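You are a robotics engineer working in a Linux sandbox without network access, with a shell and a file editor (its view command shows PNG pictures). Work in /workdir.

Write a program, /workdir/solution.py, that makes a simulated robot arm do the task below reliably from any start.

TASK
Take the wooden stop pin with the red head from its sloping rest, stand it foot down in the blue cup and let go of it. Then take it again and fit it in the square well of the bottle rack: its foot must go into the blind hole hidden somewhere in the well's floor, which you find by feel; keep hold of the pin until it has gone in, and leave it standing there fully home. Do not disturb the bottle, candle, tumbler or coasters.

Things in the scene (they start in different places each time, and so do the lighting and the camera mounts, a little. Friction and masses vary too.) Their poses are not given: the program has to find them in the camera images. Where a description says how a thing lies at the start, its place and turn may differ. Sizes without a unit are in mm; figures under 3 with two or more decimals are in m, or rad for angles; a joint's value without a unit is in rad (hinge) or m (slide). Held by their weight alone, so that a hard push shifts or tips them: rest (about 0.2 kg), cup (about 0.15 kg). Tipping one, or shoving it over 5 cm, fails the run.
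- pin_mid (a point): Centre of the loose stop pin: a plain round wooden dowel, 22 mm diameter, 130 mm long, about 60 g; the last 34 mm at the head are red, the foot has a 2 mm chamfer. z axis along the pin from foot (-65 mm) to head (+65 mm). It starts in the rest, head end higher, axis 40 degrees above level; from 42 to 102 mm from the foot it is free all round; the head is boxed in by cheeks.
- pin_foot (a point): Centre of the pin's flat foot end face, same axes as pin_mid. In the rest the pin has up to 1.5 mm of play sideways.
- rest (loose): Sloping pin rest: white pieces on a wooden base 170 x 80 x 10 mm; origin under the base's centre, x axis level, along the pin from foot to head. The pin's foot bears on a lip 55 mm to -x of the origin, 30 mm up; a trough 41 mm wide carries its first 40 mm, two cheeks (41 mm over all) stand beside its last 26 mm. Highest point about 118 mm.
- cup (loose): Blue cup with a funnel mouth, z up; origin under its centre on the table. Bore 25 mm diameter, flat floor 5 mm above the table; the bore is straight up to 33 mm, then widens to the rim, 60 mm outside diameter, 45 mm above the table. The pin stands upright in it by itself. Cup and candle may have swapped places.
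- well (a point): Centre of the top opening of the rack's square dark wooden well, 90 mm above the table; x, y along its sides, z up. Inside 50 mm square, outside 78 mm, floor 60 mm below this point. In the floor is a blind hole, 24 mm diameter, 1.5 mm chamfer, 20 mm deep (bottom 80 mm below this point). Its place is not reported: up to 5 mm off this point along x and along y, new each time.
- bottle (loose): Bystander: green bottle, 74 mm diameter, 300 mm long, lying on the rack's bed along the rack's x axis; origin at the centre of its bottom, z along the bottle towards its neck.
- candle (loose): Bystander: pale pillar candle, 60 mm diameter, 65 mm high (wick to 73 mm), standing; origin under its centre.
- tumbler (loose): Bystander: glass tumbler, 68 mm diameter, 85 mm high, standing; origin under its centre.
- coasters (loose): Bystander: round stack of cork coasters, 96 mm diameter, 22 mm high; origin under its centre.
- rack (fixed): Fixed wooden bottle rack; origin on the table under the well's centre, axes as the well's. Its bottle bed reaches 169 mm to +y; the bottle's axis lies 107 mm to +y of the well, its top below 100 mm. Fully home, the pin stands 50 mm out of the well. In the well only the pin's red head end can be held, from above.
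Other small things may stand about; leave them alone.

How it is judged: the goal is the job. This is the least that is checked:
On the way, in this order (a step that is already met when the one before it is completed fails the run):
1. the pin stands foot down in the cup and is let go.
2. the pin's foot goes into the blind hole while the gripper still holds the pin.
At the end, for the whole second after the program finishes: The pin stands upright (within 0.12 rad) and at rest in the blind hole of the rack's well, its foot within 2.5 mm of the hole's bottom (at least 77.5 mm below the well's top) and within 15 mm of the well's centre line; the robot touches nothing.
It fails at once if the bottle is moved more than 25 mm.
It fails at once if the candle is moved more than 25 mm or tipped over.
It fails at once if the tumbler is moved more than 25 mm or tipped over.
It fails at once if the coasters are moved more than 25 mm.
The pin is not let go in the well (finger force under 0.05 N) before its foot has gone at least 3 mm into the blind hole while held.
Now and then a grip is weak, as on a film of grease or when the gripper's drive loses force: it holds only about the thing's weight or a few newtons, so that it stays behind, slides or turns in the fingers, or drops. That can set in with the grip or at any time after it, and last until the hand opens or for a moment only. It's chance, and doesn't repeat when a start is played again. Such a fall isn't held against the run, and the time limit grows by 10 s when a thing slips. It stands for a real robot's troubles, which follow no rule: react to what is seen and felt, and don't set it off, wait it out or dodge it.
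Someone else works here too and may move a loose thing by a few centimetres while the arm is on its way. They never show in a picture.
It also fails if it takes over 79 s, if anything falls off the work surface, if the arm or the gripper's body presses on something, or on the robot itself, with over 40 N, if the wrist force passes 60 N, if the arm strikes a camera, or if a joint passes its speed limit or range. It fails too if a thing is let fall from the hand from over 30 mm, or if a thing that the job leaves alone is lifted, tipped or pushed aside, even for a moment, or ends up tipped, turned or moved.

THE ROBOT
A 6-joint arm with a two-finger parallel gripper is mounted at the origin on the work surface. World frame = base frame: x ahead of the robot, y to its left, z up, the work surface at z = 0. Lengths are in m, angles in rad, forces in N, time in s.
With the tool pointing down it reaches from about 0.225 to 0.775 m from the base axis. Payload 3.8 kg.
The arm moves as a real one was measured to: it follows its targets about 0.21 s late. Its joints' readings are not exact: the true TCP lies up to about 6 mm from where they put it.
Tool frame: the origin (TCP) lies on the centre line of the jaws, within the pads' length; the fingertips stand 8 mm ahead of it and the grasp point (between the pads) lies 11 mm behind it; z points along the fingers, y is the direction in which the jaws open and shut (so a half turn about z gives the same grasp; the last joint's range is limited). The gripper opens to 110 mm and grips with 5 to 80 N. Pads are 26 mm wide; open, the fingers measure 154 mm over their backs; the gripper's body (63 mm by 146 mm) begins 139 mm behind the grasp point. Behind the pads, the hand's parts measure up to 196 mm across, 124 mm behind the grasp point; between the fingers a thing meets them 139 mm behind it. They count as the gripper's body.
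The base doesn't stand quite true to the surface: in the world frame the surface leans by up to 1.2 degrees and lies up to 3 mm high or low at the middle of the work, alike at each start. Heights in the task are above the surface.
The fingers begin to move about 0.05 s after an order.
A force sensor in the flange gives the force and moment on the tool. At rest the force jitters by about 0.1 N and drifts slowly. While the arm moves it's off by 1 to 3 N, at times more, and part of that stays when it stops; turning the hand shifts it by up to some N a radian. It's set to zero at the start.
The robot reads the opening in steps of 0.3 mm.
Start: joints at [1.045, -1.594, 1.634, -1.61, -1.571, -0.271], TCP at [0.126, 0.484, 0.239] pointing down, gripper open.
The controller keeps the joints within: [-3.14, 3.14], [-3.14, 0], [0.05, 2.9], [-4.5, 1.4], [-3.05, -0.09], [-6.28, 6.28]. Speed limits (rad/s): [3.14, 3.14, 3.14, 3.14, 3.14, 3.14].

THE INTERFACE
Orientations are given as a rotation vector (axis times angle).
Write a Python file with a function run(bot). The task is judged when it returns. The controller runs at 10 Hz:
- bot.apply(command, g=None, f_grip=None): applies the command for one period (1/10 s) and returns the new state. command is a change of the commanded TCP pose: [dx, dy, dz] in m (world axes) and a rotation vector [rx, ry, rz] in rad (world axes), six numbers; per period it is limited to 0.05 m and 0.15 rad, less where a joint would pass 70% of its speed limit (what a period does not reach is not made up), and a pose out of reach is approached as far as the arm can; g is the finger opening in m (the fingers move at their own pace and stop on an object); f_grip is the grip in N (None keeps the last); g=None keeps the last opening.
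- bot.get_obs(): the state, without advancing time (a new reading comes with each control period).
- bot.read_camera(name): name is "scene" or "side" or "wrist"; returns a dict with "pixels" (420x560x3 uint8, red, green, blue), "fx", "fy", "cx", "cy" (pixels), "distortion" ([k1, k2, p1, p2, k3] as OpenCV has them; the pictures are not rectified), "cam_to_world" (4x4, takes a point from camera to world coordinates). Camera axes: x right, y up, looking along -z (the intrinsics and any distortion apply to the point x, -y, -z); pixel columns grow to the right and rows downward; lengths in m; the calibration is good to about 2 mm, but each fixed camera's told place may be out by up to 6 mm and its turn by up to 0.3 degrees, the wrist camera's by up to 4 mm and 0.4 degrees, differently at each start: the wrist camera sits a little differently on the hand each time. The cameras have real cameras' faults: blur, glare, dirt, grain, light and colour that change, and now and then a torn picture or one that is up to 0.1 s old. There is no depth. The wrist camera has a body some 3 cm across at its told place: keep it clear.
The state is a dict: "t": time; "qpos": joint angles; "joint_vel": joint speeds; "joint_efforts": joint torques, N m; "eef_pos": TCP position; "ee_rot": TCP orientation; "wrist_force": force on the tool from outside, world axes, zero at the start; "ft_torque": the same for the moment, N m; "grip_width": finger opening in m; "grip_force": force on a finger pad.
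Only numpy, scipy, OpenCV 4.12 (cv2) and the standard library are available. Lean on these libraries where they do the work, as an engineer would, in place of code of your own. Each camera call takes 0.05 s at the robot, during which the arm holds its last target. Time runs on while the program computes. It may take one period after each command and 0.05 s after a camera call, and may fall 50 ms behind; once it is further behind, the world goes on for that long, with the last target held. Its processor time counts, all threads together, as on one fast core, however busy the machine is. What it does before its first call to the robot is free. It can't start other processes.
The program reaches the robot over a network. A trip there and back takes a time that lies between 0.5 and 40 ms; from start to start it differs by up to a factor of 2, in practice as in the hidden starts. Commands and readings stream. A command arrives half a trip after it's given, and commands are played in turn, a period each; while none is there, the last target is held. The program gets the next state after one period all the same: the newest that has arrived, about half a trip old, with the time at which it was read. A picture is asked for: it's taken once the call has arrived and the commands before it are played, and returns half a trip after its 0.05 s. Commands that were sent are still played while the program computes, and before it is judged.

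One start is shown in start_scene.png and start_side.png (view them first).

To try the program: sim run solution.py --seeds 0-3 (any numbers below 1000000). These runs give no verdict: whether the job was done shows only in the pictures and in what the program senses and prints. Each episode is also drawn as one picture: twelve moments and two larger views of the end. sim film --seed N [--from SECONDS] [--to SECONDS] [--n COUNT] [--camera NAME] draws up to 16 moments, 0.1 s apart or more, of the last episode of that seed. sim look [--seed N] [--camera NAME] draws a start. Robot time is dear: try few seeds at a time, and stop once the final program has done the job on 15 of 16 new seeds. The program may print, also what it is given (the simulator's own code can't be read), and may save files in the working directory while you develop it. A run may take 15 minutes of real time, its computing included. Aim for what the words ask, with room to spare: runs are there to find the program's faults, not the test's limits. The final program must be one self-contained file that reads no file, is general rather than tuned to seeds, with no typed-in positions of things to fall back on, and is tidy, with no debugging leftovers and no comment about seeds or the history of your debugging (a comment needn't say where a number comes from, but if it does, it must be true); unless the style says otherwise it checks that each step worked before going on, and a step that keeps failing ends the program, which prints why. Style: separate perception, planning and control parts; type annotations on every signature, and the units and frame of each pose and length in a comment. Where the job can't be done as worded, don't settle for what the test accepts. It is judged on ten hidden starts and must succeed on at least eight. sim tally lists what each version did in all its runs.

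View /workdir/start_scene.png

View /workdir/start_side.png

```bash
cd /workdir; ls -la; sim --help; sim run --help; sim look --help; sim film --help; nproc; python3 -V
```

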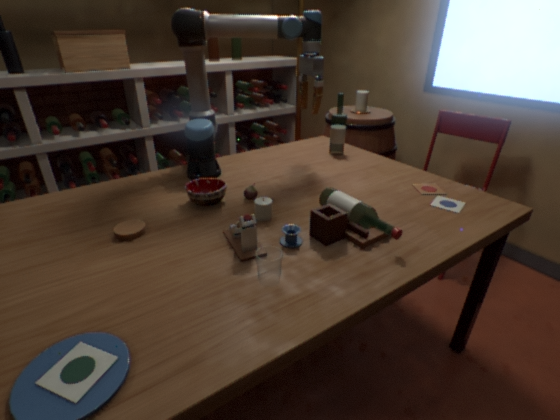

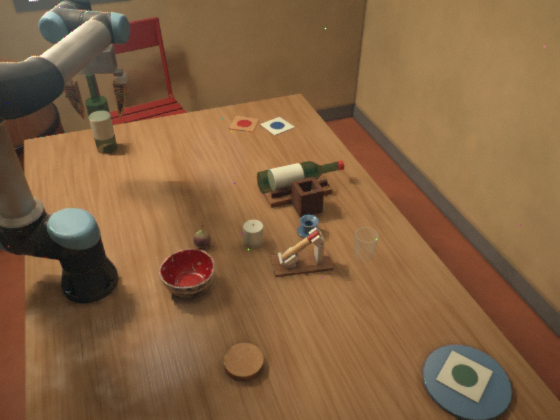

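```text
total 604
drwxr-xr-x  3 agent agent   4096 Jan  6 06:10 .
drwxr-xr-x 23 root  root    4096 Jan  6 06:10 ..
drwxr-xr-x  2 agent agent   4096 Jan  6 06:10 pics
-rw-r--r--  1 agent agent 286123 Jan  1  1970 start_scene.png
-rw-r--r--  1 agent agent 315473 Jan  1  1970 start_side.png
usage: sim [-h] {run,look,film,tally} ...

positional arguments:
  {run,look,film,tally}

options:
  -h, --help            show this help message and exit
usage: sim run [-h] [--seeds SEEDS] [--film] program

positional arguments:
  program

options:
  -h, --help     show this help message and exit
  --seeds SEEDS
  --film
usage: sim look [-h] [--seed SEED] [--camera CAMERA]

options:
  -h, --help       show this help message and exit
  --seed SEED
  --camera CAMERA
usage: sim film [-h] [--seed SEED] [--from START] [--to STOP] [--n N]
                [--camera CAMERA]

options:
  -h, --help       show this help message and exit
  --seed SEED
  --from START
  --to STOP
  --n N
  --camera CAMERA
4
Python 3.13.15
```

```bash
cd /workdir; sim look --seed 1; sim look --seed 2 --camera side;  sim look --seed 2 --camera wrist; ls pics; sim tally; python3 -c "import matplotlib; print(1)"; pip list 2>/dev/null
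```

```text
picture: /workdir/pics/look_1.png
picture: /workdir/pics/look_2.png
picture: /workdir/pics/look_3.png
look_1.png
look_2.png
look_3.png
no runs yet
Traceback (most recent call last):
  File "<string>", line 1, in <module>
    import matplotlib; print(1)
    ^^^^^^^^^^^^^^^^^
ModuleNotFoundError: No module named 'matplotlib'
```

View /workdir/pics/look_1.png

View /workdir/pics/look_2.png

View /workdir/pics/look_3.png

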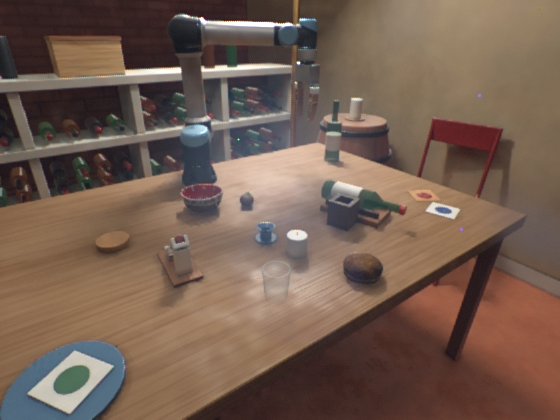

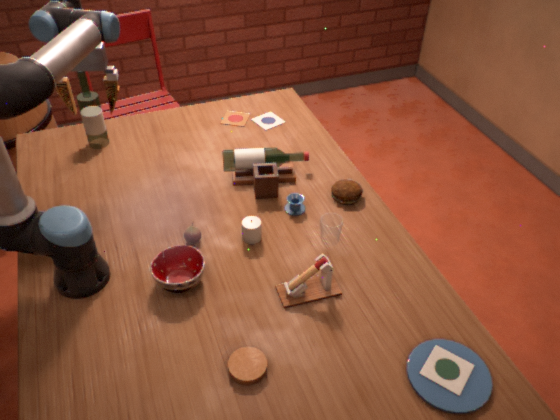

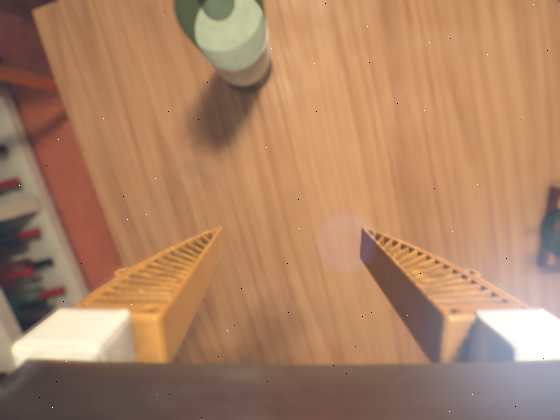

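```bash
mkdir -p /workdir/dev /workdir/data; cd /workdir; cat > dev/explore1.py <<'EOF'
import numpy as np, pickle, time, os
from scipy.spatial.transform import Rotation as R
def run(bot):
    log=[];pics=[]
    o=bot.get_obs(); print(o)
    p=np.array(o['eef_pos']); r=R.from_rotvec(o['ee_rot'])
    def snap(n):
        c=bot.read_camera(n); pics.append((n,c,bot.get_obs())); return c
    for n in ('scene','side','wrist'):
        c=snap(n); print(n,{k:v for k,v in c.items() if k!='pixels'})
    def move(p1,r1,T,g=None):
        nonlocal p,r
        n=int(T*10); p0,r0=p.copy(),r; dv=(r1*r0.inv()).as_rotvec()
        for i in range(1,n+1):
            s=i/n; s=s*s*(3-2*s)
            pn=p0+(np.array(p1)-p0)*s; rn=R.from_rotvec(dv*s)*r0
            o=bot.apply(np.r_[pn-p,(rn*r.inv()).as_rotvec()],g); p,r=pn,rn; log.append((p,r.as_rotvec(),o))
        for i in range(6): log.append((p,r.as_rotvec(),bot.apply(np.zeros(6))))
    r0=r
    print(r.as_matrix())
    move([0.45,0.1,0.28],r0,2.5); snap('wrist')
    move([0.5,-0.1,0.25],r0,1.5); snap('wrist'); snap('side'); snap('scene')
    move([0.5,-0.1,0.25],r0,1.0,0.06); snap('wrist')
    move([0.5,-0.1,0.25],r0,1.0,0.022); snap('wrist')
    move([0.5,-0.1,0.25],r0,1.0,0.0); snap('wrist')
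    pickle.dump((log,pics),open('data/e1_%d.pkl'%int(time.time()*1000),'wb'))
EOF
sim run dev/explore1.py --seeds 0; ls data pics
```

```text
seed 0: ran (11.82 s)
  peaks (forces smoothed over 0.04 s; joint_speed as a share of its limit): {'wrist_N': 0.65, 'joint_speed': 0.24}
  printed:
    {'t': 0.0, 'qpos': array([ 1.044684, -1.594308,  1.633836, -1.610292, -1.5708  , -0.271356]), 'joint_vel': array([ 0.00118283, -0.00056642, -0.00153119, -0.00148559, -0.00139488,
           -0.00037394]), 'joint_efforts': array([ 1.24991533e-01, -2.29842712e+01, -2.46193849e+01, -2.87264885e+00,
            2.87892974e-02,  5.63215781e-03]), 'eef_pos': array([0.12601595, 0.48384123, 0.23908836]), 'ee_rot': array([ 1.92122813e+00, -2.48562013e+00,  2.44923893e-05]), 'wrist_force': array([0., 0., 0.]), 'ft_torque': array([-3.26394619e-05, -4.59247656e-04,  2.77803683e-04]), 'grip_force': 0.0, 'grip_width': 0.1104}
    scene {'fx': 344.45250000000004, 'fy': 343.56, 'cx': 272.12375, 'cy': 211.46875, 'distortion': array([-0.05142,  0.05377, -0.00019,  0.00067, -0.01749]), 'cam_to_world': array([[ 0.55390833, -0.41014832,  0.72454394,  1.33784148],
           [ 0.83255451,  0.27935114, -0.47834708, -0.5177706 ],
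           [-0.00620892,  0.86818276,  0.49620576,  0.62029352],
           [ 0.        ,  0.        ,  0.        ,  1.        ]])}
    side {'fx': 532.1750000000001, 'fy': 532.1750000000001, 'cx': 272.5, 'cy': 216.9375, 'distortion': array([0.0151, 0.    , 0.    , 0.    , 0.    ]), 'cam_to_world': array([[ 0.94568947,  0.20112598, -0.2553816 ,  0.1537328 ],
           [-0.32466231,  0.62377583, -0.7109839 , -1.136271  ],
           [ 0.01630354,  0.75528277,  0.65519626,  1.12154342],
           [ 0.        ,  0.        ,  0.        ,  1.        ]])}
    wrist {'fx': 292.0166666666667, 'fy': 296.15833333333336, 'cx': 279.5, 'cy': 209.5, 'distortion': array([-0.0428, -0.001 ,  0.    ,  0.    ,  0.    ]), 'cam_to_world': array([[ 9.67768327e-01,  2.45451308e-01,  5.63748212e-02,
             1.37290833e-01],
           [-2.51842136e-01,  9.43265368e-01,  2.16393122e-01,
             5.57030549e-01],
           [-6.24415661e-05, -2.23615965e-01,  9.74677329e-01,
             4.52171327e-01],
           [ 0.00000000e+00,  0.00000000e+00,  0.00000000e+00,
             1.00000000e+00]])}
    [[-2.52009607e-01 -9.67724732e-01 -1.30572528e-05]
     [-9.67724732e-01  2.52009608e-01 -2.97997022e-05]
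     [ 3.21284620e-05  5.12601517e-06 -9.99999999e-01]]
seed 0 drawn, picture: /workdir/pics/film_1_0.png
1 run
data:
e1_1799215990492.pkl

pics:
film_1_0.png
look_1.png
look_2.png
look_3.png
```

```bash
cd /workdir; cat > dev/v.py <<'EOF'
import pickle,cv2,numpy as np,glob
from scipy.spatial.transform import Rotation as R
np.set_printoptions(precision=4,suppress=True,linewidth=170)
def sheet(ims,path,cols=3):
    ims=list(ims)
    while len(ims)%cols: ims.append(np.zeros_like(ims[0]))
    cv2.imwrite(path,np.vstack([np.hstack(ims[i:i+cols]) for i in range(0,len(ims),cols)])[:,:,::-1])
def last(p): return pickle.load(open(sorted(glob.glob(p))[-1],'rb'))
EOF
cat > dev/a1.py <<'EOF'
from v import *
log,pics=last('../data/e1*')
sheet([c['pixels'] for n,c,o in pics[3:]],'../pics/t.png')
for n,c,o in pics:
    if n=='wrist':
        T=np.eye(4);T[:3,:3]=R.from_rotvec(o['ee_rot']).as_matrix();T[:3,3]=o['eef_pos']
        print(np.linalg.inv(T)@c['cam_to_world'],o['grip_width'])
for p,r,o in log: print('%.2f'%o['t'],p,(o['eef_pos']-p)*1000,o['wrist_force'],o['ft_torque'],o['grip_width'],'%.2f'%o['grip_force'])
EOF
cd dev; python3 a1.py
```

View /workdir/pics/t.png

View /workdir/pics/film_1_0.png

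```text
[[-0.0002 -0.9747 -0.2237 -0.0737]
 [-1.      0.0002 -0.      0.0075]
 [ 0.0001  0.2237 -0.9747 -0.213 ]
 [ 0.      0.      0.      1.    ]] 0.1104
[[-0.0002 -0.9747 -0.2236 -0.0737]
 [-1.      0.0002 -0.      0.0075]
 [ 0.      0.2236 -0.9747 -0.2131]
 [ 0.      0.      0.      1.    ]] 0.1104
[[-0.0002 -0.9747 -0.2236 -0.0737]
 [-1.      0.0002  0.      0.0075]
 [ 0.      0.2236 -0.9747 -0.2131]
 [ 0.      0.      0.      1.    ]] 0.1104
[[-0.0002 -0.9747 -0.2236 -0.0736]
 [-1.      0.0002  0.      0.0075]
 [ 0.      0.2236 -0.9747 -0.2131]
 [ 0.      0.      0.      1.    ]] 0.06003
[[-0.0003 -0.9747 -0.2236 -0.0737]
 [-1.      0.0003 -0.0001  0.0075]
 [ 0.0002  0.2236 -0.9747 -0.213 ]
 [ 0.      0.      0.      1.    ]] 0.02208
[[-0.0002 -0.9747 -0.2236 -0.0737]
 [-1.      0.0002 -0.      0.0075]
 [ 0.0001  0.2236 -0.9747 -0.2131]
 [ 0.      0.      0.      1.    ]] 0.000345
0.26 [0.1275 0.482  0.2393] [-1.4174  1.7173 -0.1528] [-0.2069  0.4327  0.0187] [ 0.0227  0.0179 -0.0006] 0.1104 0.00
0.36 [0.1319 0.4769 0.2398] [-5.0779  6.0206 -0.6304] [-0.5849  0.185   0.1913] [ 0.0603  0.0633 -0.0054] 0.1104 0.00
0.46 [0.1389 0.4686 0.2407] [-9.6975 11.4532 -1.229 ] [-0.6106  0.3313  0.0389] [ 0.0738  0.0842 -0.0029] 0.1104 0.00
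0.56 [0.1482 0.4575 0.2419] [-14.3779  17.0779  -1.8196] [-1.3129  1.2528 -0.6051] [ 0.0884  0.0739 -0.0002] 0.1104 0.00
0.66 [0.1597 0.4439 0.2433] [-18.7063  22.444   -2.3342] [-1.0339  1.0825  0.0637] [0.0959 0.0783 0.0023] 0.1104 0.00
0.76 [0.173  0.4281 0.245 ] [-22.6373  27.3445  -2.7992] [-2.1972 -0.2323  0.7147] [ 0.0732  0.0777 -0.0013] 0.1104 0.00
0.86 [0.188  0.4104 0.2469] [-26.0729  31.6984  -3.2093] [ 0.0087 -0.9695 -0.1075] [0.0614 0.0602 0.0085] 0.1104 0.00
0.96 [0.2043 0.3911 0.249 ] [-29.0247  35.4861  -3.5754] [-1.5235 -0.0813 -0.191 ] [0.0683 0.0589 0.0021] 0.1104 0.00
1.06 [0.2217 0.3704 0.2512] [-31.4758  38.7197  -3.874 ] [-0.7807  1.2674 -0.2005] [0.049  0.0555 0.0072] 0.1104 0.00
1.16 [0.2401 0.3487 0.2535] [-33.4523  41.3893  -4.1271] [-0.0442  0.4779 -0.1782] [0.0423 0.0452 0.0017] 0.1104 0.00
1.26 [0.259  0.3263 0.2559] [-34.9885  43.4562  -4.3687] [-0.8608  0.5273 -0.1298] [0.041  0.0333 0.0031] 0.1104 0.00
1.36 [0.2783 0.3034 0.2583] [-36.031   44.9667  -4.531 ] [-0.4818  2.2925 -1.2475] [ 0.0315  0.0355 -0.0003] 0.1104 0.00
1.46 [0.2977 0.2804 0.2608] [-36.6586  45.9076  -4.6235] [-0.2736 -0.0584 -1.185 ] [ 0.0201  0.02   -0.0032] 0.1104 0.00
1.56 [0.317  0.2575 0.2632] [-36.8518  46.2487  -4.714 ] [-1.275   0.8851  0.0521] [ 0.0225  0.0282 -0.0033] 0.1104 0.00
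1.66 [0.336  0.2351 0.2656] [-36.5866  45.9907  -4.7016] [0.3258 0.2556 0.6174] [ 0.0245  0.0225 -0.0006] 0.1104 0.00
1.76 [0.3543 0.2134 0.2679] [-35.8805  45.1405  -4.6527] [-0.4014  0.6318 -1.1117] [0.0075 0.009  0.0109] 0.1104 0.00
1.86 [0.3717 0.1928 0.2701] [-34.6614  43.639   -4.5215] [ 0.7503 -1.1269 -0.4931] [ 0.0042  0.0017 -0.0053] 0.1104 0.00
1.96 [0.388  0.1734 0.2722] [-33.0251  41.513   -4.2568] [ 0.9064 -0.9797 -0.316 ] [-0.0075 -0.0046 -0.0053] 0.1104 0.00
2.06 [0.403  0.1557 0.2741] [-30.8675  38.7752  -3.9389] [0.1855 0.1843 0.05  ] [-0.0241 -0.0044  0.0017] 0.1104 0.00
2.16 [0.4163 0.1399 0.2757] [-28.2369  35.3979  -3.5738] [-0.8043  0.3292 -0.5857] [-0.0201 -0.026   0.0031] 0.1104 0.00
2.26 [0.4278 0.1263 0.2772] [-25.124   31.3716  -3.1711] [0.5635 0.4351 0.6135] [-0.031  -0.0144 -0.0027] 0.1104 0.00
2.36 [0.4371 0.1153 0.2784] [-21.4886  26.7653  -2.6914] [-0.4256  0.3988 -0.5993] [-0.0413 -0.024  -0.0054] 0.1104 0.00
2.46 [0.4441 0.107  0.2793] [-17.3597  21.5384  -2.1626] [ 0.1661 -0.0112 -0.5984] [-0.0419 -0.0385  0.0017] 0.1104 0.00
2.56 [0.4485 0.1018 0.2798] [-12.7313  15.7317  -1.5991] [ 0.1883 -0.1667  0.4631] [-0.0535 -0.0561 -0.0007] 0.1104 0.00
2.66 [0.45 0.1  0.28] [-7.5719  9.3802 -0.9679] [ 0.3334 -0.1317 -0.0822] [-0.0589 -0.0548 -0.0059] 0.1104 0.00
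2.76 [0.45 0.1  0.28] [-3.4224  4.2502 -0.4335] [ 0.5215  0.4844 -0.707 ] [-0.0458 -0.0448  0.003 ] 0.1104 0.00
2.86 [0.45 0.1  0.28] [-1.4048  1.7471 -0.1962] [-0.1885 -0.0713  0.06  ] [-0.0193 -0.004  -0.0013] 0.1104 0.00
2.96 [0.45 0.1  0.28] [-0.5324  0.6973 -0.0797] [ 0.0571  0.4316 -0.0637] [ 0.0126 -0.001   0.0064] 0.1104 0.00
3.06 [0.45 0.1  0.28] [-0.2202  0.2772 -0.0404] [ 0.0176  0.1799 -0.2998] [0.0291 0.006  0.0054] 0.1104 0.00
3.16 [0.45 0.1  0.28] [-0.0727  0.1068 -0.0318] [-0.0588  0.3086 -0.736 ] [0.0206 0.0083 0.0096] 0.1104 0.00
3.26 [0.45 0.1  0.28] [-0.0326  0.0426  0.0076] [ 0.0987  0.4928 -0.258 ] [ 0.0243  0.0058 -0.0015] 0.1104 0.00
3.41 [0.4506 0.0975 0.2796] [-0.6194  2.4756  0.3787] [-0.3823  0.2338 -0.2606] [0.0574 0.0202 0.0036] 0.1104 0.00
3.51 [0.4524 0.0903 0.2785] [-2.0914  8.4146  1.2702] [-0.0449  1.1019 -0.5086] [0.1198 0.0369 0.0053] 0.1104 0.00
3.61 [0.4552 0.0792 0.2769] [-3.8605 15.5882  2.3862] [-0.5779  1.1334 -1.161 ] [0.1229 0.0401 0.0013] 0.1104 0.00
3.71 [0.4588 0.0649 0.2747] [-5.5069 22.4725  3.3904] [-0.365   0.2342 -0.2352] [0.1268 0.0384 0.0013] 0.1104 0.00
3.81 [0.463  0.0481 0.2722] [-6.8736 28.4293  4.2915] [-0.0024  0.4386 -0.6934] [0.1084 0.0315 0.0016] 0.1104 0.00
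3.91 [0.4676 0.0296 0.2694] [-7.9433 33.1464  4.9933] [ 0.5387  1.0099 -0.7173] [0.1002 0.0322 0.007 ] 0.1104 0.00
4.01 [0.4725 0.01   0.2665] [-8.6413 36.531   5.4805] [-0.1205  1.5581 -0.2422] [0.0824 0.0236 0.0032] 0.1104 0.00
4.11 [ 0.4775 -0.01    0.2635] [-9.0277 38.4994  5.799 ] [0.4586 0.2495 0.411 ] [0.059  0.0156 0.003 ] 0.1104 0.00
4.21 [ 0.4824 -0.0296  0.2606] [-9.0919 39.0552  5.9002] [ 0.7797 -0.0355  0.3416] [0.0461 0.0064 0.0084] 0.1104 0.00
4.31 [ 0.487  -0.0481  0.2578] [-8.8557 38.219   5.7391] [ 0.0266  0.3252 -0.8495] [0.0183 0.0155 0.0038] 0.1104 0.00
4.41 [ 0.4912 -0.0649  0.2553] [-8.3121 35.9215  5.413 ] [-0.7889  1.2651  0.1453] [0.0121 0.0101 0.0071] 0.1104 0.00
4.51 [ 0.4948 -0.0792  0.2531] [-7.4429 32.2151  4.8333] [ 0.3055 -0.0757 -0.6775] [-0.0195  0.0011  0.0036] 0.1104 0.00
4.61 [ 0.4976 -0.0903  0.2515] [-6.2487 27.0274  4.077 ] [ 0.0099  0.3232 -0.0262] [-0.0306  0.006   0.0026] 0.1104 0.00
4.71 [ 0.4994 -0.0975  0.2504] [-4.7454 20.4461  3.0838] [-0.2637 -0.9032  0.326 ] [-0.054  -0.0259  0.0008] 0.1104 0.00
4.81 [ 0.5  -0.1   0.25] [-2.8865 12.4509  1.8226] [-0.291  -1.0508 -0.4092] [-0.0761 -0.0171  0.0065] 0.1104 0.00
4.91 [ 0.5  -0.1   0.25] [-1.3262  5.6876  0.8536] [ 0.6894 -0.4151 -0.3779] [-0.0619 -0.0132  0.0032] 0.1104 0.00
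5.01 [ 0.5  -0.1   0.25] [-0.5477  2.329   0.2914] [ 0.1246 -0.2466 -0.3424] [-0.0215  0.01    0.0005] 0.1104 0.00
5.11 [ 0.5  -0.1   0.25] [-0.2064  0.9313  0.1491] [-0.5117 -0.0775  0.0104] [ 0.0101  0.0086 -0.0049] 0.1104 0.00
5.21 [ 0.5  -0.1   0.25] [-0.082   0.3796  0.0599] [-0.231  -0.0102 -0.253 ] [ 0.0167  0.0177 -0.0038] 0.1104 0.00
5.31 [ 0.5  -0.1   0.25] [-0.0193  0.1591  0.0636] [-0.2388  0.0928 -0.3398] [0.0331 0.0108 0.0038] 0.1104 0.00
5.41 [ 0.5  -0.1   0.25] [-0.0043  0.0944  0.0259] [-0.3103  0.4254 -0.051 ] [0.0292 0.0144 0.0026] 0.1104 0.00
5.67 [ 0.5  -0.1   0.25] [-0.0201  0.0054  0.0082] [-0.2673  0.1762  0.273 ] [0.0271 0.0127 0.0039] 0.10142999999999999 0.00
5.77 [ 0.5  -0.1   0.25] [-0.0094  0.0088  0.007 ] [-0.2031  0.1973 -0.3405] [0.0272 0.0126 0.0022] 0.06899999999999999 0.00
5.87 [ 0.5  -0.1   0.25] [-0.003   0.0056  0.0247] [-0.2723  0.2605  0.1534] [0.0219 0.011  0.002 ] 0.061064999999999994 0.00
5.97 [ 0.5  -0.1   0.25] [0.0082 0.0177 0.013 ] [-0.343  -0.0563  0.1903] [ 0.0294  0.0161 -0.0008] 0.06003 0.00
6.07 [ 0.5  -0.1   0.25] [0.0046 0.0284 0.0106] [-0.1843  0.1844  0.2821] [0.0337 0.0195 0.0027] 0.06003 0.00
6.17 [ 0.5  -0.1   0.25] [0.0018 0.0053 0.0141] [-0.6007  0.2961  0.183 ] [ 0.0302  0.0142 -0.003 ] 0.06003 0.00
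6.27 [ 0.5  -0.1   0.25] [-0.0038  0.0503 -0.0154] [-0.1788 -0.1473 -0.056 ] [0.0323 0.0096 0.0012] 0.06003 0.00
6.37 [ 0.5  -0.1   0.25] [0.0015 0.0232 0.0141] [-0.367   0.0807 -0.0165] [ 0.0258  0.0073 -0.0003] 0.06003 0.00
6.47 [ 0.5  -0.1   0.25] [0.0056 0.01   0.0165] [-0.4038  0.2496  0.2048] [ 0.0269  0.0119 -0.0022] 0.06003 0.00
6.57 [ 0.5  -0.1   0.25] [-0.0018  0.0182  0.0118] [-0.2406 -0.0691 -0.3041] [ 0.0264  0.0079 -0.008 ] 0.06003 0.00
6.67 [ 0.5  -0.1   0.25] [-0.0003  0.0153  0.0448] [-0.3102 -0.0547 -0.1457] [ 0.0383  0.0145 -0.0011] 0.06003 0.00
6.77 [ 0.5  -0.1   0.25] [-0.0088 -0.0089 -0.0142] [-0.208   0.0167  0.0177] [0.0325 0.0142 0.005 ] 0.06003 0.00
6.87 [ 0.5  -0.1   0.25] [0.0001 0.0153 0.0035] [-0.3337  0.1759 -0.1663] [0.0344 0.017  0.0068] 0.06003 0.00
6.97 [ 0.5  -0.1   0.25] [-0.0108  0.0272  0.0035] [-0.5688  0.0389 -0.1072] [0.034  0.0137 0.0025] 0.06003 0.00
7.07 [ 0.5  -0.1   0.25] [0.0129 0.0066 0.0366] [-0.1893  0.1517  0.0256] [ 0.0282  0.0158 -0.0056] 0.06003 0.00
7.17 [ 0.5  -0.1   0.25] [0.0115 0.0184 0.0118] [-0.219   0.2147  0.0273] [ 0.0261  0.0102 -0.001 ] 0.06003 0.00
7.32 [ 0.5  -0.1   0.25] [0.0039 0.0156 0.0236] [-0.3217  0.1102 -0.0581] [0.0353 0.0175 0.0006] 0.051059999999999994 0.00
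7.42 [ 0.5  -0.1   0.25] [0.0095 0.0038 0.0283] [-0.4766  0.2741 -0.331 ] [0.0274 0.0071 0.    ] 0.026565 0.00
7.52 [ 0.5  -0.1   0.25] [ 0.0116 -0.0104  0.0236] [-0.1819  0.0902 -0.0298] [0.0207 0.0158 0.0024] 0.022425 0.00
7.62 [ 0.5  -0.1   0.25] [-0.0071  0.0164  0.0153] [-0.3093  0.2796  0.2026] [ 0.0305  0.0074 -0.0004] 0.02208 0.00
7.72 [ 0.5  -0.1   0.25] [ 0.0145  0.0235 -0.0047] [0.1189 0.2972 0.0488] [ 0.0291  0.0103 -0.0024] 0.02208 0.00
7.82 [ 0.5  -0.1   0.25] [0.0109 0.001  0.013 ] [-0.2076  0.4897  0.0206] [ 0.0311  0.0057 -0.0019] 0.02208 0.00
7.92 [ 0.5  -0.1   0.25] [0.0001 0.0064 0.0047] [-0.3536  0.5947 -0.0749] [0.0265 0.0156 0.0031] 0.02208 0.00
8.02 [ 0.5  -0.1   0.25] [-0.0043  0.0041  0.0023] [-0.1805  0.0197  0.2292] [ 0.0279  0.0135 -0.0024] 0.02208 0.00
8.12 [ 0.5  -0.1   0.25] [0.0092 0.0083 0.013 ] [-0.3506  0.3025 -0.0138] [ 0.024   0.0111 -0.0001] 0.02208 0.00
8.22 [ 0.5  -0.1   0.25] [0.0155 0.0185 0.0118] [-0.3071  0.0707  0.1164] [0.0309 0.01   0.0014] 0.02208 0.00
8.32 [ 0.5  -0.1   0.25] [0.0144 0.0035 0.0177] [-0.0791  0.5121  0.0049] [0.0339 0.0107 0.0022] 0.02208 0.00
8.42 [ 0.5  -0.1   0.25] [-0.0146  0.0225 -0.0036] [-0.0394  0.3151 -0.0843] [0.0369 0.011  0.002 ] 0.02208 0.00
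8.52 [ 0.5  -0.1   0.25] [-0.0068  0.0165  0.0035] [-0.3695  0.1297 -0.2967] [ 0.0295  0.0167 -0.0058] 0.02208 0.00
8.62 [ 0.5  -0.1   0.25] [-0.0023  0.034  -0.0071] [-0.4589 -0.1414  0.0971] [0.0288 0.0093 0.0041] 0.02208 0.00
8.72 [ 0.5  -0.1   0.25] [-0.0057  0.0117  0.033 ] [-0.1468  0.1214  0.0391] [ 0.0324  0.0035 -0.0011] 0.02208 0.00
8.82 [ 0.5  -0.1   0.25] [-0.0013  0.0092  0.0153] [-0.5419  0.3221 -0.3066] [0.0287 0.0203 0.0017] 0.02208 0.00
8.97 [ 0.5  -0.1   0.25] [0.0065 0.0185 0.0047] [-0.3581  0.1387  0.0735] [ 0.0287  0.0135 -0.0031] 0.012764999999999999 0.00
9.07 [ 0.5  -0.1   0.25] [-0.0061  0.0159  0.0094] [-0.1621  0.0954 -0.3028] [0.0311 0.0087 0.0058] 0.001725 0.00
9.17 [ 0.5  -0.1   0.25] [-0.0065  0.0031  0.02  ] [-0.2305  0.1759  0.0718] [ 0.0245  0.0127 -0.0022] 0.000345 0.00
9.27 [ 0.5  -0.1   0.25] [0.0131 0.0218 0.033 ] [0.1239 0.2516 0.0894] [0.0293 0.0139 0.003 ] 0.000345 0.00
9.37 [ 0.5  -0.1   0.25] [0.0175 0.0331 0.0295] [ 0.0942  0.0264 -0.2107] [0.0268 0.0117 0.0014] 0.000345 0.00
9.47 [ 0.5  -0.1   0.25] [-0.0033  0.0147 -0.    ] [-0.1493  0.0405  0.0181] [0.024  0.0208 0.0004] 0.000345 0.00
9.57 [ 0.5  -0.1   0.25] [0.0008 0.0193 0.0259] [-0.1667  0.2312  0.2263] [ 0.027   0.011  -0.0036] 0.000345 0.00
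9.67 [ 0.5  -0.1   0.25] [0.0075 0.0138 0.0295] [-0.6425  0.0193 -0.1167] [ 0.0262  0.0151 -0.0007] 0.000345 0.00
9.77 [ 0.5  -0.1   0.25] [-0.0127  0.0215 -0.0107] [-0.5966  0.2548  0.1859] [ 0.0325  0.0158 -0.0013] 0.000345 0.00
9.87 [ 0.5  -0.1   0.25] [0.0145 0.019  0.013 ] [-0.3102  0.1016 -0.3452] [0.0273 0.0111 0.0022] 0.000345 0.00
9.97 [ 0.5  -0.1   0.25] [-0.0065  0.0139  0.0153] [-0.4618  0.0234 -0.4234] [ 0.0255  0.0091 -0.0013] 0.000345 0.00
10.07 [ 0.5  -0.1   0.25] [-0.0083  0.0104  0.0106] [-0.2316 -0.1136  0.2239] [0.0299 0.0126 0.0023] 0.000345 0.00
10.17 [ 0.5  -0.1   0.25] [-0.0152  0.0185  0.0129] [-0.583   0.1936  0.1193] [0.0306 0.016  0.0026] 0.000345 0.00
10.27 [ 0.5  -0.1   0.25] [-0.0046 -0.0113  0.0271] [-0.2062  0.4793 -0.1987] [0.0219 0.0155 0.0031] 0.000345 0.00
10.37 [ 0.5  -0.1   0.25] [-0.0211  0.0281 -0.019 ] [-0.5524  0.2465  0.1593] [ 0.0287  0.0033 -0.0022] 0.000345 0.00
10.47 [ 0.5  -0.1   0.25] [-0.0077  0.0169  0.0141] [0.0105 0.3777 0.3135] [ 0.0287  0.0121 -0.0005] 0.000345 0.00
```

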